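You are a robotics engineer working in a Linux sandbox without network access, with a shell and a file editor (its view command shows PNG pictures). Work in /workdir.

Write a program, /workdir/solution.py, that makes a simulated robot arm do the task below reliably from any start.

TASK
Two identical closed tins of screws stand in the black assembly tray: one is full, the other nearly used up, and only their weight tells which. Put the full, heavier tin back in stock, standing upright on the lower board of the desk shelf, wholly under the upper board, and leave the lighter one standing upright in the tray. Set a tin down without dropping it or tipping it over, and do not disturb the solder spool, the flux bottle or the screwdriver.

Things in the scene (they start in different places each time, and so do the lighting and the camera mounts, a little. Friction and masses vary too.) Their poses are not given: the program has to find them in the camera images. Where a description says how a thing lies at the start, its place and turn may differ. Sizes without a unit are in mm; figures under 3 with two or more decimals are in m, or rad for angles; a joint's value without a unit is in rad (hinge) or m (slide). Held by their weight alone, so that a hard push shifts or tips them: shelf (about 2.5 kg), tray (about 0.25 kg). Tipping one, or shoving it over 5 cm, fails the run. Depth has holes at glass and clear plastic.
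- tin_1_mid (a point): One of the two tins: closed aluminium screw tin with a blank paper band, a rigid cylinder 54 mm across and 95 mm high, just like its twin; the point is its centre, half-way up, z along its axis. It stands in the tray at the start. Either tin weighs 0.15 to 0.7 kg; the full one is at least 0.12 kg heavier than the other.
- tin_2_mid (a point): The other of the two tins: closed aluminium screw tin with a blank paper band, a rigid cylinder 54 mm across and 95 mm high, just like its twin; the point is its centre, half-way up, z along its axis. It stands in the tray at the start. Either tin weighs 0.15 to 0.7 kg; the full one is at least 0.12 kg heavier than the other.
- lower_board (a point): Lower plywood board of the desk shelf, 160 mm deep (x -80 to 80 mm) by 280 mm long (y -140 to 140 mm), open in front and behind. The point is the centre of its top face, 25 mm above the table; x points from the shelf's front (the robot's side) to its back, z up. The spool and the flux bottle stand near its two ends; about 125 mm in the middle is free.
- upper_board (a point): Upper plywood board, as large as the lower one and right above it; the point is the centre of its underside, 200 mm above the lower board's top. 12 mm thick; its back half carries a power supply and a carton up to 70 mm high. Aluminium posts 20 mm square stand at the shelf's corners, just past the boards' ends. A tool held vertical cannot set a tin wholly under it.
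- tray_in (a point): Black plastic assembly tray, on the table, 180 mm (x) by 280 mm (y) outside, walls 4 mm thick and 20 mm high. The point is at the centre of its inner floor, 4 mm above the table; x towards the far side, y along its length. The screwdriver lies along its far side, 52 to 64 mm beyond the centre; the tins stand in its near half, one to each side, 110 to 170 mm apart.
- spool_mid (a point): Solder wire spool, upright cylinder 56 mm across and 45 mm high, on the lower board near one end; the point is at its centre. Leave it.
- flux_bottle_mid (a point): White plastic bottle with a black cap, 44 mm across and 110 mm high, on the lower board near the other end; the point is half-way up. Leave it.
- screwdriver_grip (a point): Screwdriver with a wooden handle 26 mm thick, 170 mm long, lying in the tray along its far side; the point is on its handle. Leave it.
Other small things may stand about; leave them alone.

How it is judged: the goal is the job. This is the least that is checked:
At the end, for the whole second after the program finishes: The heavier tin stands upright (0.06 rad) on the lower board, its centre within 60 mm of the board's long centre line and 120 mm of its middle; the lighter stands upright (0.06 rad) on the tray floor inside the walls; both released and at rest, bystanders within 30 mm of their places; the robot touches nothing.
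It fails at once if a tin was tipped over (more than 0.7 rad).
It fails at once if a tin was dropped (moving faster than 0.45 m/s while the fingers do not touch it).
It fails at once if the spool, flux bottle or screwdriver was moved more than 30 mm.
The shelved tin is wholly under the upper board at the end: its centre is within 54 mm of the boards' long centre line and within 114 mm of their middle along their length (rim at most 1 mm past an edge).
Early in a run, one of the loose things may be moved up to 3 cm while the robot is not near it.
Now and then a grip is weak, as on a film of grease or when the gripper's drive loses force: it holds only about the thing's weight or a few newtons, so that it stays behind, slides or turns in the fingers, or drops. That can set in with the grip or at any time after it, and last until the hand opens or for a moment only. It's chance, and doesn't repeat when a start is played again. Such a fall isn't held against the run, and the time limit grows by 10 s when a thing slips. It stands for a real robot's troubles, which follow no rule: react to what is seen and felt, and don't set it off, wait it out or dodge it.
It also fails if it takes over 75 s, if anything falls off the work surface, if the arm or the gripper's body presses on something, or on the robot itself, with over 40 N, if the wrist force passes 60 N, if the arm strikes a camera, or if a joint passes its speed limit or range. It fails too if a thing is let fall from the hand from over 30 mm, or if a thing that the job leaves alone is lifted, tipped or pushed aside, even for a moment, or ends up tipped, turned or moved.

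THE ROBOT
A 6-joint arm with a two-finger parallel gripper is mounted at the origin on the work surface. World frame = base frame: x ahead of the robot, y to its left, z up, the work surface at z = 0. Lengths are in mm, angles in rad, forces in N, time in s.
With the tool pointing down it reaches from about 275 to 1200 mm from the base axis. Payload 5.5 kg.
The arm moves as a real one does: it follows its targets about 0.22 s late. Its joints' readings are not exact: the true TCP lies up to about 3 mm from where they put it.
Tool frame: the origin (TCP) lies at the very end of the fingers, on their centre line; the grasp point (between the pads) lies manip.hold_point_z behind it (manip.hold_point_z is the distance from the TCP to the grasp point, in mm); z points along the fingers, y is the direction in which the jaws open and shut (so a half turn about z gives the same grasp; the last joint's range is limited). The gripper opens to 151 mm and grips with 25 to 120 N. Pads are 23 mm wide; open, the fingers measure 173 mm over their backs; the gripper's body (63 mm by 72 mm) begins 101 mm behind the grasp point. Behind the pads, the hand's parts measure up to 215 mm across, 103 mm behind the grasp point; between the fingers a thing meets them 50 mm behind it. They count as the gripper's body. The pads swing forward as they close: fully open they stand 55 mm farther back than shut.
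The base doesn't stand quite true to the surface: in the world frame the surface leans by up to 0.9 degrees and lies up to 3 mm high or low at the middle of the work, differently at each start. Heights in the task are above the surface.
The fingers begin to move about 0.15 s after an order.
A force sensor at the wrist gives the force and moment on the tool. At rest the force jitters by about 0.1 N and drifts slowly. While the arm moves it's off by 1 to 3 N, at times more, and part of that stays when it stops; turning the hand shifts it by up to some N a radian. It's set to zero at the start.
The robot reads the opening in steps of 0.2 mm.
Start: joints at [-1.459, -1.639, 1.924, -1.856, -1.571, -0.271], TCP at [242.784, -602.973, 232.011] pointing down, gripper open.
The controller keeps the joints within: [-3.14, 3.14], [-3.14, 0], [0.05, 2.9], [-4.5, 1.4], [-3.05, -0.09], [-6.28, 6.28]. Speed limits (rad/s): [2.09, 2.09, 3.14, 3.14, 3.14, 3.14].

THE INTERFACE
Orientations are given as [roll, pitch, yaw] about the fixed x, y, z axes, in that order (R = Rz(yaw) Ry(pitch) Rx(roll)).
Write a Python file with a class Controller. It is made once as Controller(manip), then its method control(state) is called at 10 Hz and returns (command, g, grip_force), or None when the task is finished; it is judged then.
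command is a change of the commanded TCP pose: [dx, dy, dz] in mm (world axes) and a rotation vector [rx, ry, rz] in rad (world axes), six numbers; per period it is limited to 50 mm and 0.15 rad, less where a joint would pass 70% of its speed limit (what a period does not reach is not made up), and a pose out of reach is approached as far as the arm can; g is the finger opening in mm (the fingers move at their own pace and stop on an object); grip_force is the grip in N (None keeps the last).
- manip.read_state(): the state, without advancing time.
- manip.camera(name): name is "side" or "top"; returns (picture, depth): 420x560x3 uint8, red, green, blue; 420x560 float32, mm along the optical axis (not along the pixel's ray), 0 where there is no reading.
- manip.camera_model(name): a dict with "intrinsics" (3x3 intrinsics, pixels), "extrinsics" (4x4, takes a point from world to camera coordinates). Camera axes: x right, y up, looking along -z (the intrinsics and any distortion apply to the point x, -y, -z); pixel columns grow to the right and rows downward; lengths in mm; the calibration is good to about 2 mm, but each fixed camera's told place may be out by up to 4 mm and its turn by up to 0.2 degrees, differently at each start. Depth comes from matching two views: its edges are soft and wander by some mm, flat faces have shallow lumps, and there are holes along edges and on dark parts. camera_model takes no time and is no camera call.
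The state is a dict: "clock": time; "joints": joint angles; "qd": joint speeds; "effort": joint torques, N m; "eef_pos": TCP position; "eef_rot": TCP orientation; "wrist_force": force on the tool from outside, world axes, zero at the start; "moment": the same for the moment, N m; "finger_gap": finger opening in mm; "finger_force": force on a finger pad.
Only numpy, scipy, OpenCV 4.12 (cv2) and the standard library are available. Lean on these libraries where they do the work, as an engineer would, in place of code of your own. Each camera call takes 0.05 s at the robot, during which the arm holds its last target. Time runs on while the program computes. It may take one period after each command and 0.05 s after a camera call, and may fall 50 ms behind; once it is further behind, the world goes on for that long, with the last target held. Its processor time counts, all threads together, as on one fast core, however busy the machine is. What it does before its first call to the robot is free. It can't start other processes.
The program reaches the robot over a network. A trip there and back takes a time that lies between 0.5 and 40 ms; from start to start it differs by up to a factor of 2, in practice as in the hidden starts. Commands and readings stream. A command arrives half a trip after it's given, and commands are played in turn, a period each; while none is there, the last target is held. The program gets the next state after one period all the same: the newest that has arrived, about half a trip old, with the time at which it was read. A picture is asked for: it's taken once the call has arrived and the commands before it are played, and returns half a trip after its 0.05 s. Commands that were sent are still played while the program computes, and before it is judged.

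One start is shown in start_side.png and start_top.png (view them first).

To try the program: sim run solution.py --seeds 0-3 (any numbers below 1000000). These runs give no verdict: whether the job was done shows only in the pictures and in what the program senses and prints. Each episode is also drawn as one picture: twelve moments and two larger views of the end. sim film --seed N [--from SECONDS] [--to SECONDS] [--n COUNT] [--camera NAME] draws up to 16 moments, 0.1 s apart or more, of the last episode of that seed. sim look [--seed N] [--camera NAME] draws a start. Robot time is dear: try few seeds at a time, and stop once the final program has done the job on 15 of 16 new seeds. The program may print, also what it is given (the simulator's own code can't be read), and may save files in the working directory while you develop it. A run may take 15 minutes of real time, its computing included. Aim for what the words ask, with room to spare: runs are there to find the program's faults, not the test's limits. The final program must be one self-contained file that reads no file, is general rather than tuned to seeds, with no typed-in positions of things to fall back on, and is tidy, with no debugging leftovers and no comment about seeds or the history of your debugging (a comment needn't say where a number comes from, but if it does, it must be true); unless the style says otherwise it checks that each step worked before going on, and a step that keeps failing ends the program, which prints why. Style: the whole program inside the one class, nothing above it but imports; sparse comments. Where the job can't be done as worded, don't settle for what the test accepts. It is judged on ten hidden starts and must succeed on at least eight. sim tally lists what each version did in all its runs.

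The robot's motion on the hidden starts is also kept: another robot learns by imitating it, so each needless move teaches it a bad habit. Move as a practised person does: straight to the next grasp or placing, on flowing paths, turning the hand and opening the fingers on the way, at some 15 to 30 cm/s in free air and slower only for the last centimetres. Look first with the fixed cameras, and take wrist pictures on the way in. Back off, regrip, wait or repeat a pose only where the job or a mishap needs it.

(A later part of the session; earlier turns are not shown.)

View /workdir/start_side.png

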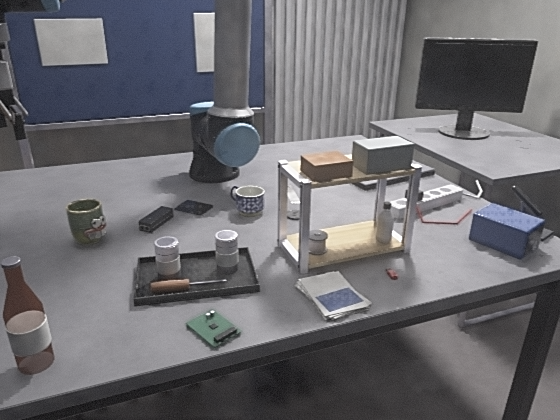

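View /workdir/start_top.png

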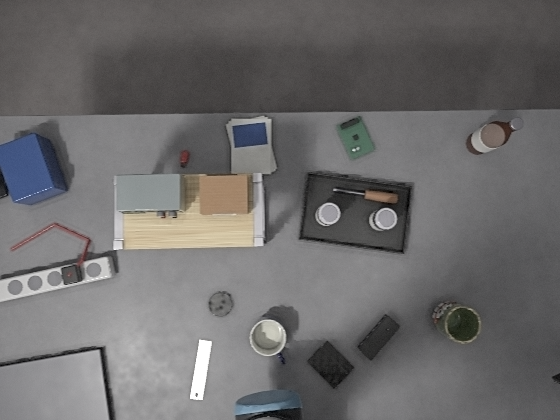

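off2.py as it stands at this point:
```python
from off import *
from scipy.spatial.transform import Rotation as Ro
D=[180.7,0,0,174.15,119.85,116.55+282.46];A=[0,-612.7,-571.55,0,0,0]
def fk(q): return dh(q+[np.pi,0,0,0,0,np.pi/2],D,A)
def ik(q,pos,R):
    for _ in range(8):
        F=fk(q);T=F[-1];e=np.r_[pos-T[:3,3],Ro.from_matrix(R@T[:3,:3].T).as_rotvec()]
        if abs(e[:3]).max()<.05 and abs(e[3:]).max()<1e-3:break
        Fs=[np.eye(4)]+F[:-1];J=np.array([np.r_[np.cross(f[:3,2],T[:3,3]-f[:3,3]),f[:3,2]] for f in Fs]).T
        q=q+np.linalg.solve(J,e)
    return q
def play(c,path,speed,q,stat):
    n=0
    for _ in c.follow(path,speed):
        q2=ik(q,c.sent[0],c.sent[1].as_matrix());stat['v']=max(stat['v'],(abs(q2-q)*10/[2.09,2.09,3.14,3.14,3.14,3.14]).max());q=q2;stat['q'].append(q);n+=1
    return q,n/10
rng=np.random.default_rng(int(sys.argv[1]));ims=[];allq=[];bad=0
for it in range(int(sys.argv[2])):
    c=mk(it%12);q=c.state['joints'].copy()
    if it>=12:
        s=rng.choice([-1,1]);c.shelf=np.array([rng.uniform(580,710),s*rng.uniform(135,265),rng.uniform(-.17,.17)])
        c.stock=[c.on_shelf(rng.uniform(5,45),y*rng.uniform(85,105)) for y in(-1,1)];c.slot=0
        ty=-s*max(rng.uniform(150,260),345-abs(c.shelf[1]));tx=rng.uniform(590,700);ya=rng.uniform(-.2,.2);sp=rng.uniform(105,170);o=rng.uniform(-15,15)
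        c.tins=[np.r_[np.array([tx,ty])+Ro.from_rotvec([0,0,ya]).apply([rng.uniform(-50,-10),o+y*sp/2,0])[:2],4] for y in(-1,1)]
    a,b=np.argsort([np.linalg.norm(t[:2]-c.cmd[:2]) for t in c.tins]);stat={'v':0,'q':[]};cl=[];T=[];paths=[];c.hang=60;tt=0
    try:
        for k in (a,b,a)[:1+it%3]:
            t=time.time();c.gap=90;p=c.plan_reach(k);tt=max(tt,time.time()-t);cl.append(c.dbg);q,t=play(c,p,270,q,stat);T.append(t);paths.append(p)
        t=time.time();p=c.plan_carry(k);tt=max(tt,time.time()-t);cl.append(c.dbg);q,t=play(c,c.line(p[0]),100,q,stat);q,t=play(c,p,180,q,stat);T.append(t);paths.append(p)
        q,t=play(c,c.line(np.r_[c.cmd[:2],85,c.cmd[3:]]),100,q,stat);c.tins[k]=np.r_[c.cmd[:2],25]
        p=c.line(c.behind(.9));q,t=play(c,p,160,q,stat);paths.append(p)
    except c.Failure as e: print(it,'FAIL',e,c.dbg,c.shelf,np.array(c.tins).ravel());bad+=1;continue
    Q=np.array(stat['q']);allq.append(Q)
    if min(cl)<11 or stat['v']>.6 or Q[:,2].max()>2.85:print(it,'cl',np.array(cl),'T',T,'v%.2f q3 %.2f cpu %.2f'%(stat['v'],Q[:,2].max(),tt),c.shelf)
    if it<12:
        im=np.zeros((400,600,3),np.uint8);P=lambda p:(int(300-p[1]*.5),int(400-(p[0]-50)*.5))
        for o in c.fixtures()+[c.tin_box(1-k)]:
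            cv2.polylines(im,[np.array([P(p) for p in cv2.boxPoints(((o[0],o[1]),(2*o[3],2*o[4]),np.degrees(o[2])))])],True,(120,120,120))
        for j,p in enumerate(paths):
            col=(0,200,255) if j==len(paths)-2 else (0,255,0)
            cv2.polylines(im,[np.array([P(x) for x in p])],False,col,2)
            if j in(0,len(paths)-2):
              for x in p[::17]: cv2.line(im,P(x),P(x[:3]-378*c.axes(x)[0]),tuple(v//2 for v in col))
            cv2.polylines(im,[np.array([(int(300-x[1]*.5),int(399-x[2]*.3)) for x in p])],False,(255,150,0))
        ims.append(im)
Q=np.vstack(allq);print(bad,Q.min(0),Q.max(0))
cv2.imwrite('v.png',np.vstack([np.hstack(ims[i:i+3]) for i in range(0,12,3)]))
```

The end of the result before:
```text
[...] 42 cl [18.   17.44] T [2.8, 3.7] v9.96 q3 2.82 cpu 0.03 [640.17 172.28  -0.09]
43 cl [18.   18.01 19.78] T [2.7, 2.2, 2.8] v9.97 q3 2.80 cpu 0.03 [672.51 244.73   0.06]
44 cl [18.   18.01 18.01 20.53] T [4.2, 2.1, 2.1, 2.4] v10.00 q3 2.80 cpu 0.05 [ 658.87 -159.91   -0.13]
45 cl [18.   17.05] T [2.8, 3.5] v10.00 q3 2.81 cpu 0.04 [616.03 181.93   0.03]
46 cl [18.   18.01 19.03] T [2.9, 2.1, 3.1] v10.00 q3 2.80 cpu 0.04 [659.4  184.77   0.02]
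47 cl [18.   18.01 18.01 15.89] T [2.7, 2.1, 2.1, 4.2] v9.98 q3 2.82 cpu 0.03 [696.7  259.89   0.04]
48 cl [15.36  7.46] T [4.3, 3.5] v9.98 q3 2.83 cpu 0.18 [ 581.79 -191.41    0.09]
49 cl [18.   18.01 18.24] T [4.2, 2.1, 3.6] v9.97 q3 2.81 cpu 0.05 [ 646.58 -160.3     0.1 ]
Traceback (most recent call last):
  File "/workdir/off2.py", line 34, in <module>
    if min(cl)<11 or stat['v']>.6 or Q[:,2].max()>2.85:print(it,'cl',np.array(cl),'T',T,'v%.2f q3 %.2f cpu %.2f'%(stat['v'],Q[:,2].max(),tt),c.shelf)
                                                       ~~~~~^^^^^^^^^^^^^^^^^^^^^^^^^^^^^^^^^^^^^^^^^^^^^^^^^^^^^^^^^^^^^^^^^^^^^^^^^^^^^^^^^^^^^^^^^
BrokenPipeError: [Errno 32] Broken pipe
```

```bash
cd /workdir; sed -i 's/0,0,0,0,np.pi\/2\],D,A)/0,0,0,0,-np.pi\/2],D,A)/' off2.py; python3 off2.py 0 200 | tail -30
mkdir -p logs; cat > wrap.txt <<'E'

import pickle, os, time
_C = Controller
class Controller(_C):
    def __init__(s, m):
        super().__init__(m); s._log = []; s._pics = []
        outer = s
        class P:
            hold_point_z = m.hold_point_z
            def camera(_, n):
                r = m.camera(n); outer._pics.append((outer.state['clock'], n, r, m.camera_model(n))); return r
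            camera_model = staticmethod(m.camera_model); read_state = staticmethod(m.read_state)
        s.manip = P(); s._name = '/workdir/logs/%d_%d.pkl' % (time.time(), os.getpid()); print('LOG', s._name)
        s._f = open(s._name, 'wb')
    def inject(s, r): return r
    def control(s, st):
        r = super().control(st)
        g = s.script; names = []
        while g is not None and getattr(g, 'gi_frame', None): names.append(g.gi_code.co_name); g = g.gi_yieldfrom
        pickle.dump(('/'.join(names[1:]), st, s.cmd.copy(), s.measured(), s.load() - s.tare, s.gap, s._pics), s._f); s._f.flush(); s._pics = []
        return s.inject(r) if r is not None else r
E
cat solution.py wrap.txt > dbg.py; sim run dbg.py --seeds 0-3
```

```text
37 cl [18.   18.01 18.58] T [4.1, 2.1, 3.4] v0.66 q3 2.82 cpu 0.05 [ 613.3  -144.45   -0.16]
48 cl [15.36  7.46] T [4.3, 3.5] v0.44 q3 2.83 cpu 0.17 [ 581.79 -191.41    0.09]
58 cl [17.53 18.01 16.  ] T [4.0, 2.1, 3.6] v0.62 q3 2.80 cpu 0.04 [ 618.27 -189.59    0.16]
67 cl [18.   18.01 13.12] T [3.8, 2.5, 4.0] v0.84 q3 2.82 cpu 0.07 [ 637.08 -264.39    0.12]
75 cl [18.   15.42] T [3.0, 3.4] v0.61 q3 2.80 cpu 0.05 [635.76 208.76  -0.05]
76 cl [18.   18.01 20.91] T [2.9, 2.1, 2.2] v0.63 q3 2.80 cpu 0.06 [685.85 171.03   0.07]
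82 cl [16.32 18.01  9.12] T [4.2, 2.0, 3.7] v0.45 q3 2.82 cpu 0.23 [ 599.34 -147.33    0.16]
89 cl [18.   18.01 18.01 19.07] T [4.2, 2.1, 2.1, 3.1] v0.65 q3 2.80 cpu 0.03 [ 644.3  -181.51    0.11]
91 cl [18.   18.01 17.44] T [2.9, 2.0, 3.0] v0.67 q3 2.80 cpu 0.04 [657.24 205.1   -0.17]
93 cl [15.58 14.18] T [2.9, 3.8] v0.75 q3 2.81 cpu 0.04 [621.99 253.64  -0.12]
94 cl [18.   18.01 16.09] T [4.0, 2.0, 3.6] v0.69 q3 2.81 cpu 0.04 [ 588.01 -205.88   -0.09]
96 cl [18.   12.43] T [2.9, 4.3] v0.74 q3 2.81 cpu 0.16 [601.25 146.49  -0.07]
101 cl [12.92 18.01 18.01  5.23] T [4.4, 2.1, 2.1, 3.7] v0.42 q3 2.83 cpu 0.15 [ 583.53 -166.21    0.16]
103 cl [ 3.69 15.56 19.4 ] T [4.0, 2.1, 2.9] v0.46 q3 2.81 cpu 0.12 [ 586.78 -163.95   -0.14]
114 cl [18.   14.36] T [2.9, 3.4] v0.69 q3 2.82 cpu 0.04 [641.2  206.99  -0.02]
128 cl [18.   18.01 18.01  8.99] T [2.6, 2.2, 2.1, 4.2] v0.48 q3 2.81 cpu 0.22 [583.83 258.36  -0.1 ]
135 cl [17.07 13.32] T [2.8, 4.0] v0.68 q3 2.80 cpu 0.04 [631.59 200.    -0.09]
139 cl [18.   18.01 15.45] T [4.0, 2.0, 3.8] v0.73 q3 2.81 cpu 0.04 [ 592.3  -223.99   -0.  ]
141 cl [18.   10.22] T [2.7, 4.1] v0.34 q3 2.80 cpu 0.23 [585.09 243.39  -0.02]
144 cl [16.58 14.51] T [4.2, 3.6] v0.87 q3 2.81 cpu 0.05 [ 584.02 -163.29    0.07]
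148 cl [18.   18.01 14.26] T [2.9, 2.1, 3.0] v0.63 q3 2.80 cpu 0.04 [604.26 226.65   0.01]
153 cl [18.   10.48] T [2.8, 3.8] v0.34 q3 2.80 cpu 0.23 [585.13 163.1   -0.01]
156 cl [18.   13.09] T [2.7, 3.9] v0.77 q3 2.81 cpu 0.05 [624.6  208.46  -0.13]
164 cl [18.   18.01 18.01 17.92] T [2.7, 2.1, 2.1, 3.9] v0.70 q3 2.80 cpu 0.05 [651.55 226.92   0.05]
187 cl [18.   18.01 14.65] T [2.9, 2.2, 2.7] v0.84 q3 2.81 cpu 0.05 [628.14 200.38  -0.14]
189 cl [18.   17.58] T [4.2, 3.5] v0.62 q3 2.81 cpu 0.04 [ 606.9  -239.1     0.06]
191 cl [13.49 18.01 18.01 15.06] T [4.3, 2.0, 2.1, 3.4] v0.81 q3 2.82 cpu 0.05 [ 590.95 -187.88    0.14]
193 cl [18.   18.01 16.24] T [3.0, 2.2, 3.0] v0.72 q3 2.81 cpu 0.04 [640.45 227.57  -0.11]
196 cl [18.   18.01 19.44] T [2.8, 2.1, 3.2] v0.61 q3 2.80 cpu 0.04 [660.18 241.69  -0.13]
0 [-1.54 -2.48  1.94 -3.89 -2.3  -2.25] [ 0.53 -1.25  2.83 -1.31 -0.68  0.86]
seed 0: ran (17.67 s)
  peaks (forces smoothed over 0.04 s; joint_speed as a share of its limit): {'wrist_N': 14.3, 'joint_speed': 0.39}
  printed:
    LOG /workdir/logs/1799217305_5915.pkl
    DBG look 2.1960636670296605
    DBG look 0.02440327171974759
    DBG weigh [2.42706484 2.31697457] 0.840924023980449
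    DBG touch 0.2177058782655621
    DBG look 0.9524617496148763
    DBG look 1.8368206780678715
    DBG weigh [6.10211166 5.8272576 ] -1.2918525577022137
    The tins weigh 2.43 N and 6.10 N
    DBG sag 1.2698855540294005
    DBG touch -1.172693266543888
    DBG spot [629.25334137 242.54049938] [array([636.49005277, 235.43542047,  25.        ])] [[-19.80679185  -7.59498303]]
    DBG spot [ 660.8387239  -249.54967687] [array([ 660.92132568, -247.66481018,    5.53123474])] [[  74.63327112 -482.00387255]]
    Done
seed 1: ran (21.87 s)
  peaks (forces smoothed over 0.04 s; joint_speed as a share of its limit): {'wrist_N': 13.96, 'joint_speed': 0.66}
  printed:
    LOG /workdir/logs/1799217305_5917.pkl
    DBG look 0.4042101556978037
    DBG look 0.47267687674973424
    DBG weigh [2.03794896 1.84226193] 1.0542731077006238
    DBG touch 0.20021035892139594
    DBG look 3.5840805204779707
    DBG look 3.4967878126432717
    DBG weigh [5.96657747 5.69157921] 4.474790978363103
    The tins weigh 2.04 N and 5.97 N
    DBG sag 14.077270546705847
    The tin slipped on the way
    DBG slip [5.8700476  5.59714336] 10.769381587183318
    DBG sag -0.8418265203620479
    DBG touch -3.0668791111543214
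    DBG spot [ 566.48249267 -184.67286338] [array([ 577.26179828, -179.96884833,   25.        ])] [[-16.6571868  -0.0300057]]
    DBG spot [560.97852772 146.05308751] [array([563.36022949, 147.08442688,   5.26508331])] [[ 16.52185802 325.63277913]]
    Done
seed 2: ran (25.83 s)
  peaks (forces smoothed over 0.04 s; joint_speed as a share of its limit): {'wrist_N': 15.59, 'joint_speed': 0.48}
  printed:
    LOG /workdir/logs/1799217304_5916.pkl
    DBG look 1.643575392980173
    DBG look 1.4976082203696477
    DBG weigh [5.14445543 5.06782896] 0.6621805277605688
    DBG touch 0.46791928828390894
    DBG look 1.66793579077241
    DBG look 0.9277513231695623
    DBG weigh [3.16373129 3.09916249] -0.18601953672725813
    The tins weigh 5.14 N and 3.16 N
    DBG touch 0.1436886008686855
    DBG look 1.8722155041577158
    DBG look 2.513444021237927
    DBG weigh [5.09518835 4.72233398] 0.5017138952572111
    The tin slipped on the way
    DBG slip [-1.38287838 -2.00053981] 33.25479242313742
    DBG spot [ 629.23453017 -230.60350354] [array([ 628.8614502 , -228.98114014,    5.63868713])] [[ -18.97785972 -423.73219172]]
    DBG weigh [4.98728165 4.7849188 ] 1.6019928395433851
    DBG sag 4.320038533181503
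    DBG touch 2.453874362734453
    DBG spot [664.50493596 194.21472113] [array([668.11970816, 191.85677219,  25.        ])] [[-24.15747193  -1.0988626 ]]
    DBG spot [ 664.43574508 -109.88345367] [array([ 665.48760986, -109.74976349,    4.43642426])] [[   4.91702063 -301.31229366]]
    Done
seed 3: ran (24.26 s)
  peaks (forces smoothed over 0.04 s; joint_speed as a share of its limit): {'wrist_N': 13.45, 'joint_speed': 0.42}
  printed:
    LOG /workdir/logs/1799217305_5919.pkl
    DBG look 1.125325110875586
    DBG look 1.2169289713809281
    DBG weigh [5.60270076 5.58153017] 1.275288723901724
    DBG touch 0.602701996282093
    DBG look 0.1488028430389584
    DBG look 9.136298814185908
    A tin has moved
    DBG look 1.6837893589065516
    DBG look 2.3604937094036686
    DBG weigh [1.95621747 1.83724041] 0.20767165646458352
    The tins weigh 5.60 N and 1.96 N
    DBG touch 0.2516106484808063
    DBG look 6.514540607921636
    DBG look 2.615560168919275
    A tin has moved
    DBG look 1.7783544841920818
    DBG look 5.0742455051421915
    A tin has moved
    DBG look 0.9937095025795714
    DBG look 3.8259863178336295
    DBG weigh [5.55013218 5.25895024] 1.9307612970072796
    DBG sag 0.40958176519364997
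    DBG touch 0.3470273494408218
    DBG spot [ 583.41982528 -152.64441324] [array([ 583.51420874, -153.56451885,   25.        ])] [[-27.91992526  12.05627952]]
    DBG spot [613.71209717 278.3296814 ] [array([612.36621094, 277.91149902,   4.31848145])] [[  7.63320585 443.03187848]]
    Done
seed 0 drawn, picture: /workdir/pics/film_17_0.png
seed 1 drawn, picture: /workdir/pics/film_17_1.png
seed 2 drawn, picture: /workdir/pics/film_17_2.png
seed 3 drawn, picture: /workdir/pics/film_17_3.png
4 run
```

```bash
cd /workdir; cat > tr.py <<'E'
import pickle,sys,glob,numpy as np
np.set_printoptions(precision=1,suppress=True,linewidth=200)
def read(k):
    f=open(glob.glob('logs/*%s.pkl'%k)[0],'rb');L=[]
    while 1:
        try:L.append(pickle.load(f))
        except EOFError:return L
if __name__=='__main__':
  for tag,st,cmd,me,ld,g,pics in read(sys.argv[1]):
    if float(sys.argv[2])<=st['clock']<=float(sys.argv[3]):print('%5.2f %-28s'%(st['clock'],tag),cmd[:3],me[:3],'%.2f'%me[3],'ld %.2f %.2f'%tuple(ld),st['wrist_force'][:2],'%.1f %.0f'%(st['finger_gap'],st['finger_force']),[p[1] for p in pics] or '')
E
python3 tr.py 5917 10.5 22; python3 tr.py 5916 15.5 20.5
```

View /workdir/pics/film_17_1.png

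```text
10.51 pick/close                   [580.4 281.6  64. ] [580.5 281.6  64.3] 0.13 ld -10.34 -9.46 [ 1.2 -0.6] 52.4 35 
10.61 pick/follow                  [580.4 281.6  66.4] [580.6 281.6  64.4] 0.13 ld -3.11 -4.80 [-2.1 -0.4] 52.4 35 
10.71 pick/follow                  [580.4 281.6  73.7] [580.6 281.6  64.4] 0.13 ld -1.93 -1.98 [-0.1  0.1] 52.4 35 
10.81 pick/follow                  [580.4 281.6  84.1] [580.3 281.6  64.9] 0.13 ld 2.90 3.47 [0. 1.] 52.4 34 
10.91 pick/follow                  [580.4 281.6  91.8] [580.1 281.5  68. ] 0.13 ld 6.81 6.41 [-0.3  0.8] 52.4 34 
11.01 pick/follow                  [580.4 281.6  96.4] [580.  281.5  74.3] 0.13 ld 6.12 5.96 [-0.5  0.4] 52.4 34 
11.11 pick/follow                  [580.4 281.6  98. ] [580.1 281.5  81.8] 0.13 ld 5.77 5.09 [-0.5  0.5] 52.4 34 
11.21 pick/settle                  [580.4 281.6  98. ] [580.1 281.6  88.5] 0.13 ld 5.56 4.78 [-0.4  0.5] 52.4 34 
11.31 pick/settle                  [580.4 281.6  98. ] [580.1 281.6  93. ] 0.13 ld 5.65 4.92 [-0.4  1. ] 52.4 34 
11.41 pick/settle                  [580.4 281.6  98. ] [580.  281.5  95.4] 0.13 ld 5.77 5.63 [-0.   0.6] 52.4 34 
11.51 pick/weigh                   [580.4 281.6  98. ] [580.  281.5  96.5] 0.13 ld 5.85 5.59 [-0.1  0.3] 52.4 34 ['side']
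11.67 pick/weigh                   [580.4 281.6  98. ] [579.9 281.5  97.1] 0.13 ld 5.97 5.75 [-0.3  0.4] 52.4 34 
11.77 pick/weigh                   [580.4 281.6  98. ] [579.9 281.5  97.2] 0.13 ld 5.95 5.61 [-0.2  0.5] 52.4 34 
11.87 pick/weigh                   [580.4 281.6  98. ] [579.9 281.5  97.2] 0.13 ld 5.97 5.71 [-0.2  0.5] 52.4 34 
11.97 shelve/carry/follow          [578.5 280.1  99.3] [579.9 281.5  97.2] 0.13 ld 5.95 5.67 [-0.2  0.4] 52.4 34 ['top']
12.12 shelve/carry/follow          [576.6 278.5 100.6] [579.9 281.5  97.3] 0.14 ld 5.93 5.88 [-0.  1.] 52.4 34 
12.22 shelve/carry/follow          [572.7 275.2 103.1] [579.2 281.   97.7] 0.15 ld 5.88 5.36 [0.1 1.1] 52.4 34 
12.32 shelve/carry/follow          [567.3 270.4 106.5] [577.8 279.8  98.4] 0.17 ld 5.85 5.98 [0. 1.] 52.4 34 
12.42 shelve/carry/follow          [561.3 264.7 110. ] [575.5 277.6  99.8] 0.20 ld 5.82 5.04 [-0.4  1.1] 52.4 34 
12.52 shelve/carry/follow          [555.  258.3 113.4] [571.9 274.1 101.6] 0.25 ld 5.79 4.52 [-0.6  1.4] 52.4 34 
12.62 shelve/carry/follow          [548.2 251.1 116.8] [567.1 269.3 103.9] 0.31 ld 5.82 5.25 [0.2 1. ] 52.4 34 
12.72 shelve/carry/follow          [540.7 242.5 120.3] [561.3 263.6 106.5] 0.38 ld 5.81 4.48 [-0.8 -0. ] 52.4 34 
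12.82 shelve/carry/follow          [532.3 232.2 123.7] [554.9 257.2 109.4] 0.45 ld 5.73 5.36 [0.2 0.8] 52.4 34 
12.92 shelve/carry/follow          [522.9 219.8 127. ] [547.9 249.8 112.3] 0.52 ld 5.68 4.65 [0.6 1.1] 52.4 34 
13.02 shelve/carry/follow          [512.8 205.1 130.1] [540.2 241.  115.3] 0.58 ld 5.62 5.33 [-0.7  0.4] 52.4 34 
13.12 shelve/carry/follow          [503.  189.5 132.5] [532.  230.3 118.3] 0.64 ld 5.58 4.96 [-0.2  1.9] 52.4 34 
13.22 shelve/carry/follow          [493.8 173.6 134.2] [523.4 217.9 121.5] 0.69 ld 5.54 4.71 [1.1 0.4] 52.4 34 
13.32 shelve/carry/follow          [485.2 157.2 135.5] [514.5 203.7 124.7] 0.73 ld 5.62 5.68 [0.8 1.5] 52.4 34 
13.42 shelve/carry/follow          [477.1 140.6 136.5] [505.5 188.6 127.6] 0.76 ld 5.66 5.90 [-0.4 -0. ] 52.4 34 
13.52 shelve/carry/follow          [469.7 123.6 137.2] [496.6 172.9 130.1] 0.78 ld 5.72 5.72 [-0.2  0.3] 52.4 34 
13.62 shelve/carry/follow          [462.9 106.4 137.6] [488.  156.9 132. ] 0.78 ld 5.76 5.52 [-0.6  0.1] 52.4 34 
13.72 shelve/carry/follow          [456.8  88.9 137.7] [479.9 140.6 133.4] 0.78 ld 5.84 5.92 [-0.7  0.3] 52.4 34 
13.82 shelve/carry/follow          [451.6  71.1 137.6] [472.3 124.  134.4] 0.78 ld 5.87 6.33 [ 0.4 -0.5] 52.4 34 
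13.92 shelve/carry/follow          [447.2  53.1 137.1] [465.4 107.2 135.1] 0.76 ld 5.90 5.11 [-0.6  0.5] 52.4 34 
14.02 shelve/carry/follow          [443.9  34.9 136.3] [459.3  90.2 135.5] 0.75 ld 5.88 6.00 [-0.4 -0.1] 52.4 34 
14.12 shelve/carry/follow          [441.6  16.6 135.3] [454.   72.9 135.7] 0.73 ld 5.88 5.65 [-0.1  0.5] 52.4 34 
14.22 shelve/carry/follow          [440.6  -1.9 133.8] [449.7  55.4 135.5] 0.71 ld 5.94 4.79 [-0.9  0. ] 52.4 34 
14.32 shelve/carry/follow          [440.9 -20.3 132.1] [446.3  37.7 135. ] 0.68 ld 6.01 5.18 [-0.7  0.9] 52.4 34 
14.42 shelve/carry/follow          [442.9 -38.6 130. ] [444.1  19.7 134.2] 0.65 ld 5.97 5.95 [-1.   0.6] 52.4 34 
14.52 shelve/carry/follow          [446.6 -56.6 127.5] [443.    1.6 133. ] 0.62 ld 5.98 5.52 [-1.3  1.3] 52.4 34 
14.62 shelve/carry/halt            [444.  -25.7 130.4] [444.  -25.7 130.4] 0.57 ld 6.10 5.33 [-0.7  1.1] 52.4 34 ['top']
14.77 shelve/carry/halt            [444.  -25.7 130.4] [445.4 -39.6 128.8] 0.55 ld 7.25 6.32 [-0.2 -3.2] 52.4 35 
14.87 shelve/carry/halt            [444.  -25.7 130.4] [445.5 -37.6 128.8] 0.55 ld 6.12 5.20 [-0.5 -0.2] 52.4 35 
14.97 shelve/carry/halt            [444.  -25.7 130.4] [445.  -31.3 129.1] 0.56 ld 5.73 5.30 [-0.4  0.7] 52.4 34 
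15.07 shelve/carry/halt            [444.  -25.7 130.4] [444.8 -27.7 129.4] 0.57 ld 5.79 5.29 [-0.2  0.8] 52.4 34 
15.17 shelve/carry/weigh           [444.  -25.7 130.4] [444.6 -26.  129.5] 0.57 ld 5.82 5.58 [-0.5  0.5] 52.4 34 
15.27 shelve/carry/weigh           [444.  -25.7 130.4] [444.5 -25.2 129.6] 0.57 ld 5.85 5.65 [-0.4  0.8] 52.4 34 
15.37 shelve/carry/follow          [444.  -25.7 128.2] [444.5 -24.8 129.6] 0.57 ld 5.87 5.57 [-0.2  0.3] 52.4 34 ['top']
15.52 shelve/carry/follow          [444.  -25.7 121.5] [444.5 -24.7 129.6] 0.57 ld 5.73 5.37 [-0.2  0.5] 52.4 34 
15.62 shelve/carry/follow          [444.  -25.7 114.4] [444.5 -24.7 128.6] 0.57 ld 5.51 4.99 [-0.5  0.4] 52.4 34 
15.72 shelve/carry/follow          [444.  -25.7 110.2] [444.5 -24.8 125.5] 0.57 ld 5.55 5.24 [-0.4  0.7] 52.4 34 
15.82 shelve/carry/follow          [444.  -25.7 108.8] [444.5 -24.8 120.4] 0.57 ld 5.93 6.05 [-0.4  0.5] 52.4 34 
15.92 shelve/carry/follow          [444.  -28.9 108.8] [444.5 -24.7 115.3] 0.57 ld 6.11 6.00 [-0.1  0.6] 52.4 34 
16.02 shelve/carry/follow          [444.1 -35.6 108.8] [444.5 -24.7 111.7] 0.57 ld 6.03 5.79 [-0.3  0.7] 52.4 34 
16.12 shelve/carry/follow          [444.8 -47.8 108.9] [444.5 -26.  109.6] 0.57 ld 5.88 6.04 [-0.4  0.7] 52.4 34 
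16.22 shelve/carry/follow          [447.2 -64.4 109.1] [444.6 -29.7 108.7] 0.56 ld 5.73 5.84 [-0.8  1.2] 52.4 34 
16.32 shelve/carry/follow          [452.1 -81.7 109.2] [445.6 -43.2 108.3] 0.53 ld 5.92 5.39 [0.  1.8] 52.4 34 ['top']
16.48 shelve/carry/follow          [459.9 -97.8 109.4] [446.9 -53.8 108.3] 0.51 ld 5.90 6.18 [-1.1  1.1] 52.4 34 
16.57 shelve/carry/follow          [ 469.6 -112.9  109.5] [449.4 -65.7 108.3] 0.48 ld 6.06 5.81 [-0.9  1.6] 52.4 34 
16.68 shelve/carry/follow          [ 480.2 -127.3  109.6] [454.1 -79.9 108.2] 0.45 ld 6.08 5.23 [-0.9  0.6] 52.4 34 
16.77 shelve/carry/follow          [ 491.6 -141.2  109.6] [461.  -95.1 108.2] 0.41 ld 6.08 5.55 [-0.6  0.5] 52.4 34 
16.88 shelve/carry/follow          [ 503.6 -154.5  109.6] [ 469.6 -110.1  108.1] 0.38 ld 6.09 5.85 [-1.   0.8] 52.4 35 
16.98 shelve/carry/follow          [ 516.3 -167.2  109.5] [ 479.4 -124.8  108.1] 0.35 ld 6.00 4.86 [-1.   0.3] 52.4 34 
17.07 shelve/carry/follow          [ 529.4 -178.   109. ] [ 490.3 -138.9  108.1] 0.31 ld 5.93 6.08 [-0.8  0.4] 52.4 34 
17.18 shelve/carry/follow          [ 542.  -184.   108.1] [ 502.  -152.3  108.1] 0.28 ld 5.91 5.89 [0.1 0.9] 52.4 34 
17.27 shelve/carry/follow          [ 552.7 -185.8  106.8] [ 514.4 -164.5  108. ] 0.26 ld 5.88 5.91 [-0.6 -0.5] 52.4 34 
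17.38 shelve/carry/follow          [ 560.3 -185.6  105.7] [ 526.9 -174.1  107.6] 0.23 ld 5.80 6.27 [-0.5 -0.9] 52.4 34 
17.48 shelve/carry/follow          [ 564.6 -185.   105.1] [ 538.9 -180.1  106.9] 0.21 ld 5.68 5.62 [ 0.5 -0.3] 52.4 34 
17.57 shelve/carry/follow          [ 566.5 -184.7  104.8] [ 549.1 -182.9  105.9] 0.20 ld 5.60 5.72 [0.1 0.3] 52.4 34 
17.68 shelve/set_down/follow       [ 566.5 -184.7  103.3] [ 556.8 -183.8  105.1] 0.20 ld 5.54 5.65 [0.2 0.4] 52.4 34 
17.77 shelve/set_down/follow       [ 566.5 -184.7  100.7] [ 561.9 -183.8  104.4] 0.20 ld 5.52 5.46 [-0.   0.5] 52.4 34 
17.88 shelve/set_down/follow       [ 566.5 -184.7   99.8] [ 564.6 -183.7  103.5] 0.20 ld 5.59 5.17 [0.2 0.5] 52.4 34 
17.98 shelve/set_down              [ 566.5 -184.7   99. ] [ 565.9 -183.6  102. ] 0.19 ld 5.82 5.49 [-0.3  0.6] 52.4 34 
18.07 shelve/set_down              [ 566.5 -184.7   98.2] [ 566.5 -183.6  100.5] 0.19 ld 5.88 5.35 [-0.1  0.8] 52.4 34 
18.18 shelve/set_down              [ 566.5 -184.7   97.4] [ 566.7 -183.6   99.3] 0.19 ld 5.88 5.42 [-0.2  0.4] 52.4 34 
18.27 shelve/set_down              [ 566.5 -184.7   96.6] [ 566.8 -183.6   98.4] 0.19 ld 5.87 5.39 [-0.1  0.5] 52.4 34 
18.38 shelve/set_down              [ 566.5 -184.7   95.8] [ 566.8 -183.6   97.5] 0.19 ld 5.88 5.30 [-0.2  0.4] 52.4 34 
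18.48 shelve/set_down              [ 566.5 -184.7   95. ] [ 566.9 -183.6   96.6] 0.19 ld 5.85 5.31 [-0.4  0.5] 52.4 34 
18.57 shelve/set_down              [ 566.5 -184.7   94.2] [ 566.9 -183.6   95.8] 0.19 ld 5.91 5.53 [-0.4  0.5] 52.4 34 
18.68 shelve/set_down              [ 566.5 -184.7   93.4] [ 566.9 -183.6   95. ] 0.19 ld 5.84 5.52 [-0.1  0.3] 52.4 34 
18.77 shelve/set_down              [ 566.5 -184.7   92.6] [ 566.9 -183.6   94.2] 0.19 ld 5.87 5.48 [-0.4  0.6] 52.4 34 
18.88 shelve/set_down              [ 566.5 -184.7   91.8] [ 566.9 -183.6   93.4] 0.19 ld 5.91 5.32 [-0.3  0.4] 52.4 34 
18.98 shelve/set_down              [ 566.5 -184.7   92.7] [ 566.9 -183.6   92.7] 0.19 ld 2.03 0.83 [-1.5  0.8] 52.4 35 
19.07 shelve/release               [ 566.5 -184.7   92.7] [ 567.2 -183.8   92.5] 0.19 ld -3.69 -5.45 [-2.9  1.3] 52.4 35 
19.18 shelve/release               [ 566.5 -184.7   92.7] [ 567.3 -183.9   92.5] 0.19 ld -3.98 -5.78 [-2.8  1.7] 52.4 35 
19.27 shelve/release               [ 566.5 -184.7   92.7] [ 567.2 -183.9   92.3] 0.19 ld 0.14 0.09 [-0.2  0.4] 58.8 0 
19.38 shelve/follow                [ 564.8 -185.    94.4] [ 567.2 -183.9   92.3] 0.19 ld -0.01 -0.16 [-0.3  0.3] 74.7 0 
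19.48 shelve/follow                [ 559.9 -186.    99.2] [ 567.1 -183.9   92.4] 0.19 ld 0.02 0.18 [0.  0.5] 80.1 0 
19.57 shelve/follow                [ 551.7 -187.6  107.3] [ 566.3 -184.    93.1] 0.19 ld 0.02 0.35 [0.3 0.6] 80.1 0 
19.68 shelve/follow                [ 541.4 -189.7  117.4] [ 563.8 -184.5   95.5] 0.19 ld -0.01 0.20 [-0.3  0.3] 80.1 0 
19.77 shelve/follow                [ 532.  -191.6  126.6] [ 558.9 -185.7  100.3] 0.19 ld -0.01 0.52 [ 0.9 -0.2] 80.1 0 
19.88 shelve/follow                [ 524.7 -193.   133.8] [ 551.5 -187.5  107.5] 0.19 ld -0.06 0.34 [0.3 0.7] 80.1 0 
19.98 shelve/follow                [ 519.5 -194.1  138.9] [ 543.  -189.5  116. ] 0.19 ld -0.02 -0.17 [-0.7  0.4] 80.1 0 
20.07 shelve/follow                [ 516.7 -194.6  141.8] [ 534.8 -191.3  124.2] 0.19 ld -0.04 -0.47 [-1.1  0.5] 80.1 0 
20.18 shelve/follow                [ 515.3 -194.9  143.1] [ 527.9 -192.6  131.1] 0.19 ld -0.04 -0.92 [-0.6  0.7] 80.1 0 
20.27 shelve/settle                [ 515.3 -194.9  143.1] [ 522.7 -193.4  136.2] 0.19 ld -0.03 -0.33 [-0.4  1. ] 80.1 0 
20.38 shelve/settle                [ 515.3 -194.9  143.1] [ 519.3 -193.9  139.6] 0.19 ld -0.04 -0.34 [-0.3  0.4] 80.1 0 
20.48                              [ 515.3 -194.9  143.1] [ 517.5 -194.   141.4] 0.19 ld 0.04 0.07 [-0.2  0.4] 80.1 0 ['side', 'top']
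15.57 pick/settle                  [ 629.5 -230.8   98. ] [ 629.3 -230.7   93.2] -0.20 ld 4.90 4.19 [-0.3  0.4] 52.8 34 
15.67 pick/weigh                   [ 629.5 -230.8   98. ] [ 629.2 -230.7   95.6] -0.20 ld 5.03 4.68 [0.2 0.4] 52.8 34 
15.77 shelve/carry/follow          [ 627.3 -225.8   98.1] [ 629.3 -230.7   97.1] -0.20 ld 3.20 3.04 [-0.1  0.4] 52.8 34 ['top']
15.92 shelve/carry/halt            [ 629.2 -230.6   97.5] [ 629.2 -230.6   97.5] -0.20 ld 2.24 -0.54 [-4.9 -2.5] 52.4 32 
16.02 shelve/carry/halt            [ 629.2 -230.6   97.5] [ 628.7 -229.1   97.7] -0.20 ld 1.81 1.70 [ 0.1 -0.5] 52.4 33 
16.12 shelve/carry/halt            [ 629.2 -230.6   97.5] [ 628.6 -229.    97.7] -0.20 ld 0.56 0.06 [-0.7  0.5] 52.4 33 
16.22 shelve/carry/halt            [ 629.2 -230.6   97.5] [ 628.9 -229.7   97.7] -0.20 ld -0.56 -1.38 [-0.6  1.3] 52.4 34 
16.32 shelve/carry/halt            [ 629.2 -230.6   97.5] [ 629.1 -230.1   97.7] -0.20 ld -0.88 -1.74 [-0.6  1.5] 52.4 34 
16.42 shelve/carry/weigh           [ 629.2 -230.6   97.5] [ 629.2 -230.3   97.6] -0.20 ld -1.15 -2.01 [-0.7  1.6] 52.4 34 
16.52 shelve/carry/weigh           [ 629.2 -230.6   97.5] [ 629.3 -230.4   97.6] -0.20 ld -1.34 -2.06 [-0.5  1.7] 52.4 34 
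16.62 shelve/release               [ 629.2 -230.6   97.5] [ 629.3 -230.5   97.6] -0.20 ld -1.56 -1.92 [-0.5  1.8] 52.4 34 ['top']
16.77 shelve/release               [ 629.2 -230.6   97.5] [ 629.3 -230.5   97.6] -0.20 ld -1.50 -2.08 [-0.3  1.9] 52.4 34 
16.87 shelve/release               [ 629.2 -230.6   97.5] [ 629.2 -230.5   97.5] -0.20 ld 0.24 0.13 [-0.3 -0.2] 58.8 0 
16.97 shelve/pick/reach/follow     [ 629.2 -230.5   95.2] [ 629.2 -230.6   97.5] -0.20 ld 0.06 -0.06 [-0.2  0.1] 74.7 0 ['top']
17.12 shelve/pick/reach/follow     [ 629.1 -230.1   88.4] [ 629.2 -230.6   97.5] -0.20 ld -0.07 0.05 [-0.1  0.1] 80.1 0 
17.23 shelve/pick/reach/follow     [ 629.  -229.6   78.7] [ 629.3 -230.6   96.5] -0.20 ld -0.19 -0.52 [-0.3  0.4] 86.4 0 
17.32 shelve/pick/reach/follow     [ 628.9 -229.3   71.4] [ 629.3 -230.5   93.2] -0.20 ld -0.26 -0.81 [-0.1  0.5] 90.0 0 
17.43 shelve/pick/reach/follow     [ 628.9 -229.1   67.1] [ 629.2 -230.2   87.2] -0.20 ld -0.06 0.02 [-0.1  0.4] 90.0 0 
17.52 shelve/pick/reach/follow     [ 628.9 -229.    65.6] [ 629.1 -229.9   80. ] -0.20 ld 0.07 0.05 [-0.3  0.4] 90.0 0 
17.62 shelve/pick/close/settle     [ 628.9 -229.    65.6] [ 629.  -229.5   73.8] -0.20 ld 0.20 -0.14 [-0.  -0.2] 90.0 0 
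17.73 shelve/pick/close            [ 628.9 -229.    65.6] [ 628.9 -229.3   69.6] -0.20 ld 0.20 0.50 [-0.2 -0.1] 90.0 0 
17.82 shelve/pick/close            [ 628.9 -229.    65.6] [ 628.9 -229.1   67.4] -0.20 ld 0.11 0.11 [0.  0.3] 90.0 0 
17.93 shelve/pick/close            [ 628.9 -229.    65.6] [ 628.9 -229.    66.4] -0.20 ld 0.09 0.20 [-0.1  0. ] 83.7 0 
18.02 shelve/pick/close            [ 628.9 -229.    65.6] [ 628.9 -229.    65.9] -0.20 ld 0.08 -0.01 [ 0.  -0.1] 67.8 0 
18.12 shelve/pick/close            [ 628.9 -229.    65.6] [ 629.  -229.1   66. ] -0.20 ld -9.19 -10.01 [-0.2  1.3] 53.0 35 
18.23 shelve/pick/follow           [ 628.9 -229.    68. ] [ 629.1 -229.1   66.1] -0.20 ld -4.12 -6.14 [-2.2  0.5] 53.0 34 
18.32 shelve/pick/follow           [ 628.9 -229.    74.9] [ 629.  -229.1   66.1] -0.20 ld -3.09 -3.54 [-0.2  0.8] 53.0 34 
18.43 shelve/pick/follow           [ 628.9 -229.    84.8] [ 628.8 -228.9   66.6] -0.20 ld 4.50 4.47 [0.1 0.4] 53.0 34 
18.52 shelve/pick/follow           [ 628.9 -229.    92.1] [ 628.5 -228.8   69.5] -0.20 ld 5.53 6.50 [0.1 0.7] 52.8 34 
18.62 shelve/pick/follow           [ 628.9 -229.    96.5] [ 628.6 -228.8   75.6] -0.20 ld 5.16 5.10 [-0.1  0. ] 52.8 34 
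18.73 shelve/pick/follow           [ 628.9 -229.    98. ] [ 628.6 -228.9   82.8] -0.20 ld 4.90 4.57 [0.5 0.4] 52.8 34 
18.82 shelve/pick/settle           [ 628.9 -229.    98. ] [ 628.7 -228.9   89.1] -0.20 ld 4.73 4.67 [0.3 0.6] 52.8 34 
18.93 shelve/pick/settle           [ 628.9 -229.    98. ] [ 628.7 -228.8   93.4] -0.20 ld 4.77 4.70 [-0.2  0.3] 52.8 34 
19.02 shelve/pick/weigh            [ 628.9 -229.    98. ] [ 628.6 -228.8   95.7] -0.20 ld 4.83 4.95 [-0.3  0.2] 52.8 34 
19.12 shelve/carry/follow          [ 626.8 -224.    98.1] [ 628.6 -228.8   97. ] -0.20 ld 4.97 4.94 [-0.   0.1] 52.8 34 ['top']
19.27 shelve/carry/follow          [ 624.7 -219.    98.2] [ 628.5 -228.6   97.3] -0.20 ld 4.87 4.94 [ 0.2 -0.3] 52.8 34 
19.38 shelve/carry/follow          [ 619.4 -206.4   98.6] [ 627.7 -226.8   97.4] -0.19 ld 4.89 5.32 [0.1 0.2] 52.8 34 
19.48 shelve/carry/follow          [ 612.5 -189.8   99. ] [ 626.2 -223.    97.5] -0.18 ld 4.75 4.81 [ 0.2 -0.6] 52.8 34 
19.57 shelve/carry/follow          [ 605.4 -172.4   99.4] [ 623.1 -215.8   97.7] -0.16 ld 4.71 5.51 [ 0.6 -1. ] 52.8 34 
19.68 shelve/carry/follow          [ 598.3 -155.    99.8] [ 618.3 -204.5   97.8] -0.13 ld 4.86 4.74 [ 0.5 -0.7] 52.8 34 
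19.77 shelve/carry/follow          [ 591.3 -137.5  100.2] [ 612.2 -190.    98. ] -0.08 ld 4.97 4.59 [ 0.4 -0.6] 52.8 34 
19.88 shelve/carry/follow          [ 584.4 -120.   100.6] [ 605.5 -174.    98.4] -0.03 ld 5.01 4.90 [-0.6  0.3] 52.8 34 
19.98 shelve/carry/follow          [ 577.6 -102.4  100.9] [ 598.7 -157.1   98.7] 0.02 ld 5.04 4.77 [-0.4 -0.7] 52.8 34 
20.07 shelve/carry/follow          [571.1 -84.7 101.3] [ 591.8 -139.9   99.1] 0.07 ld 5.10 4.28 [-0.3 -0.4] 52.8 34 
20.18 shelve/carry/follow          [564.7 -67.  101.7] [ 585.  -122.5   99.6] 0.12 ld 5.10 5.13 [0.6 0.2] 52.8 34 
20.27 shelve/carry/follow          [558.7 -49.1 102. ] [ 578.4 -105.   100. ] 0.17 ld 5.11 5.23 [0.2 0.4] 52.8 34 
20.38 shelve/carry/follow          [553.1 -31.2 102.3] [571.9 -87.4 100.3] 0.22 ld 5.07 5.41 [0.1 0.1] 52.8 34 
20.48 shelve/carry/follow          [548.  -13.1 102.6] [565.7 -69.7 100.7] 0.27 ld 5.12 4.61 [0.1 0.7] 52.8 34
```

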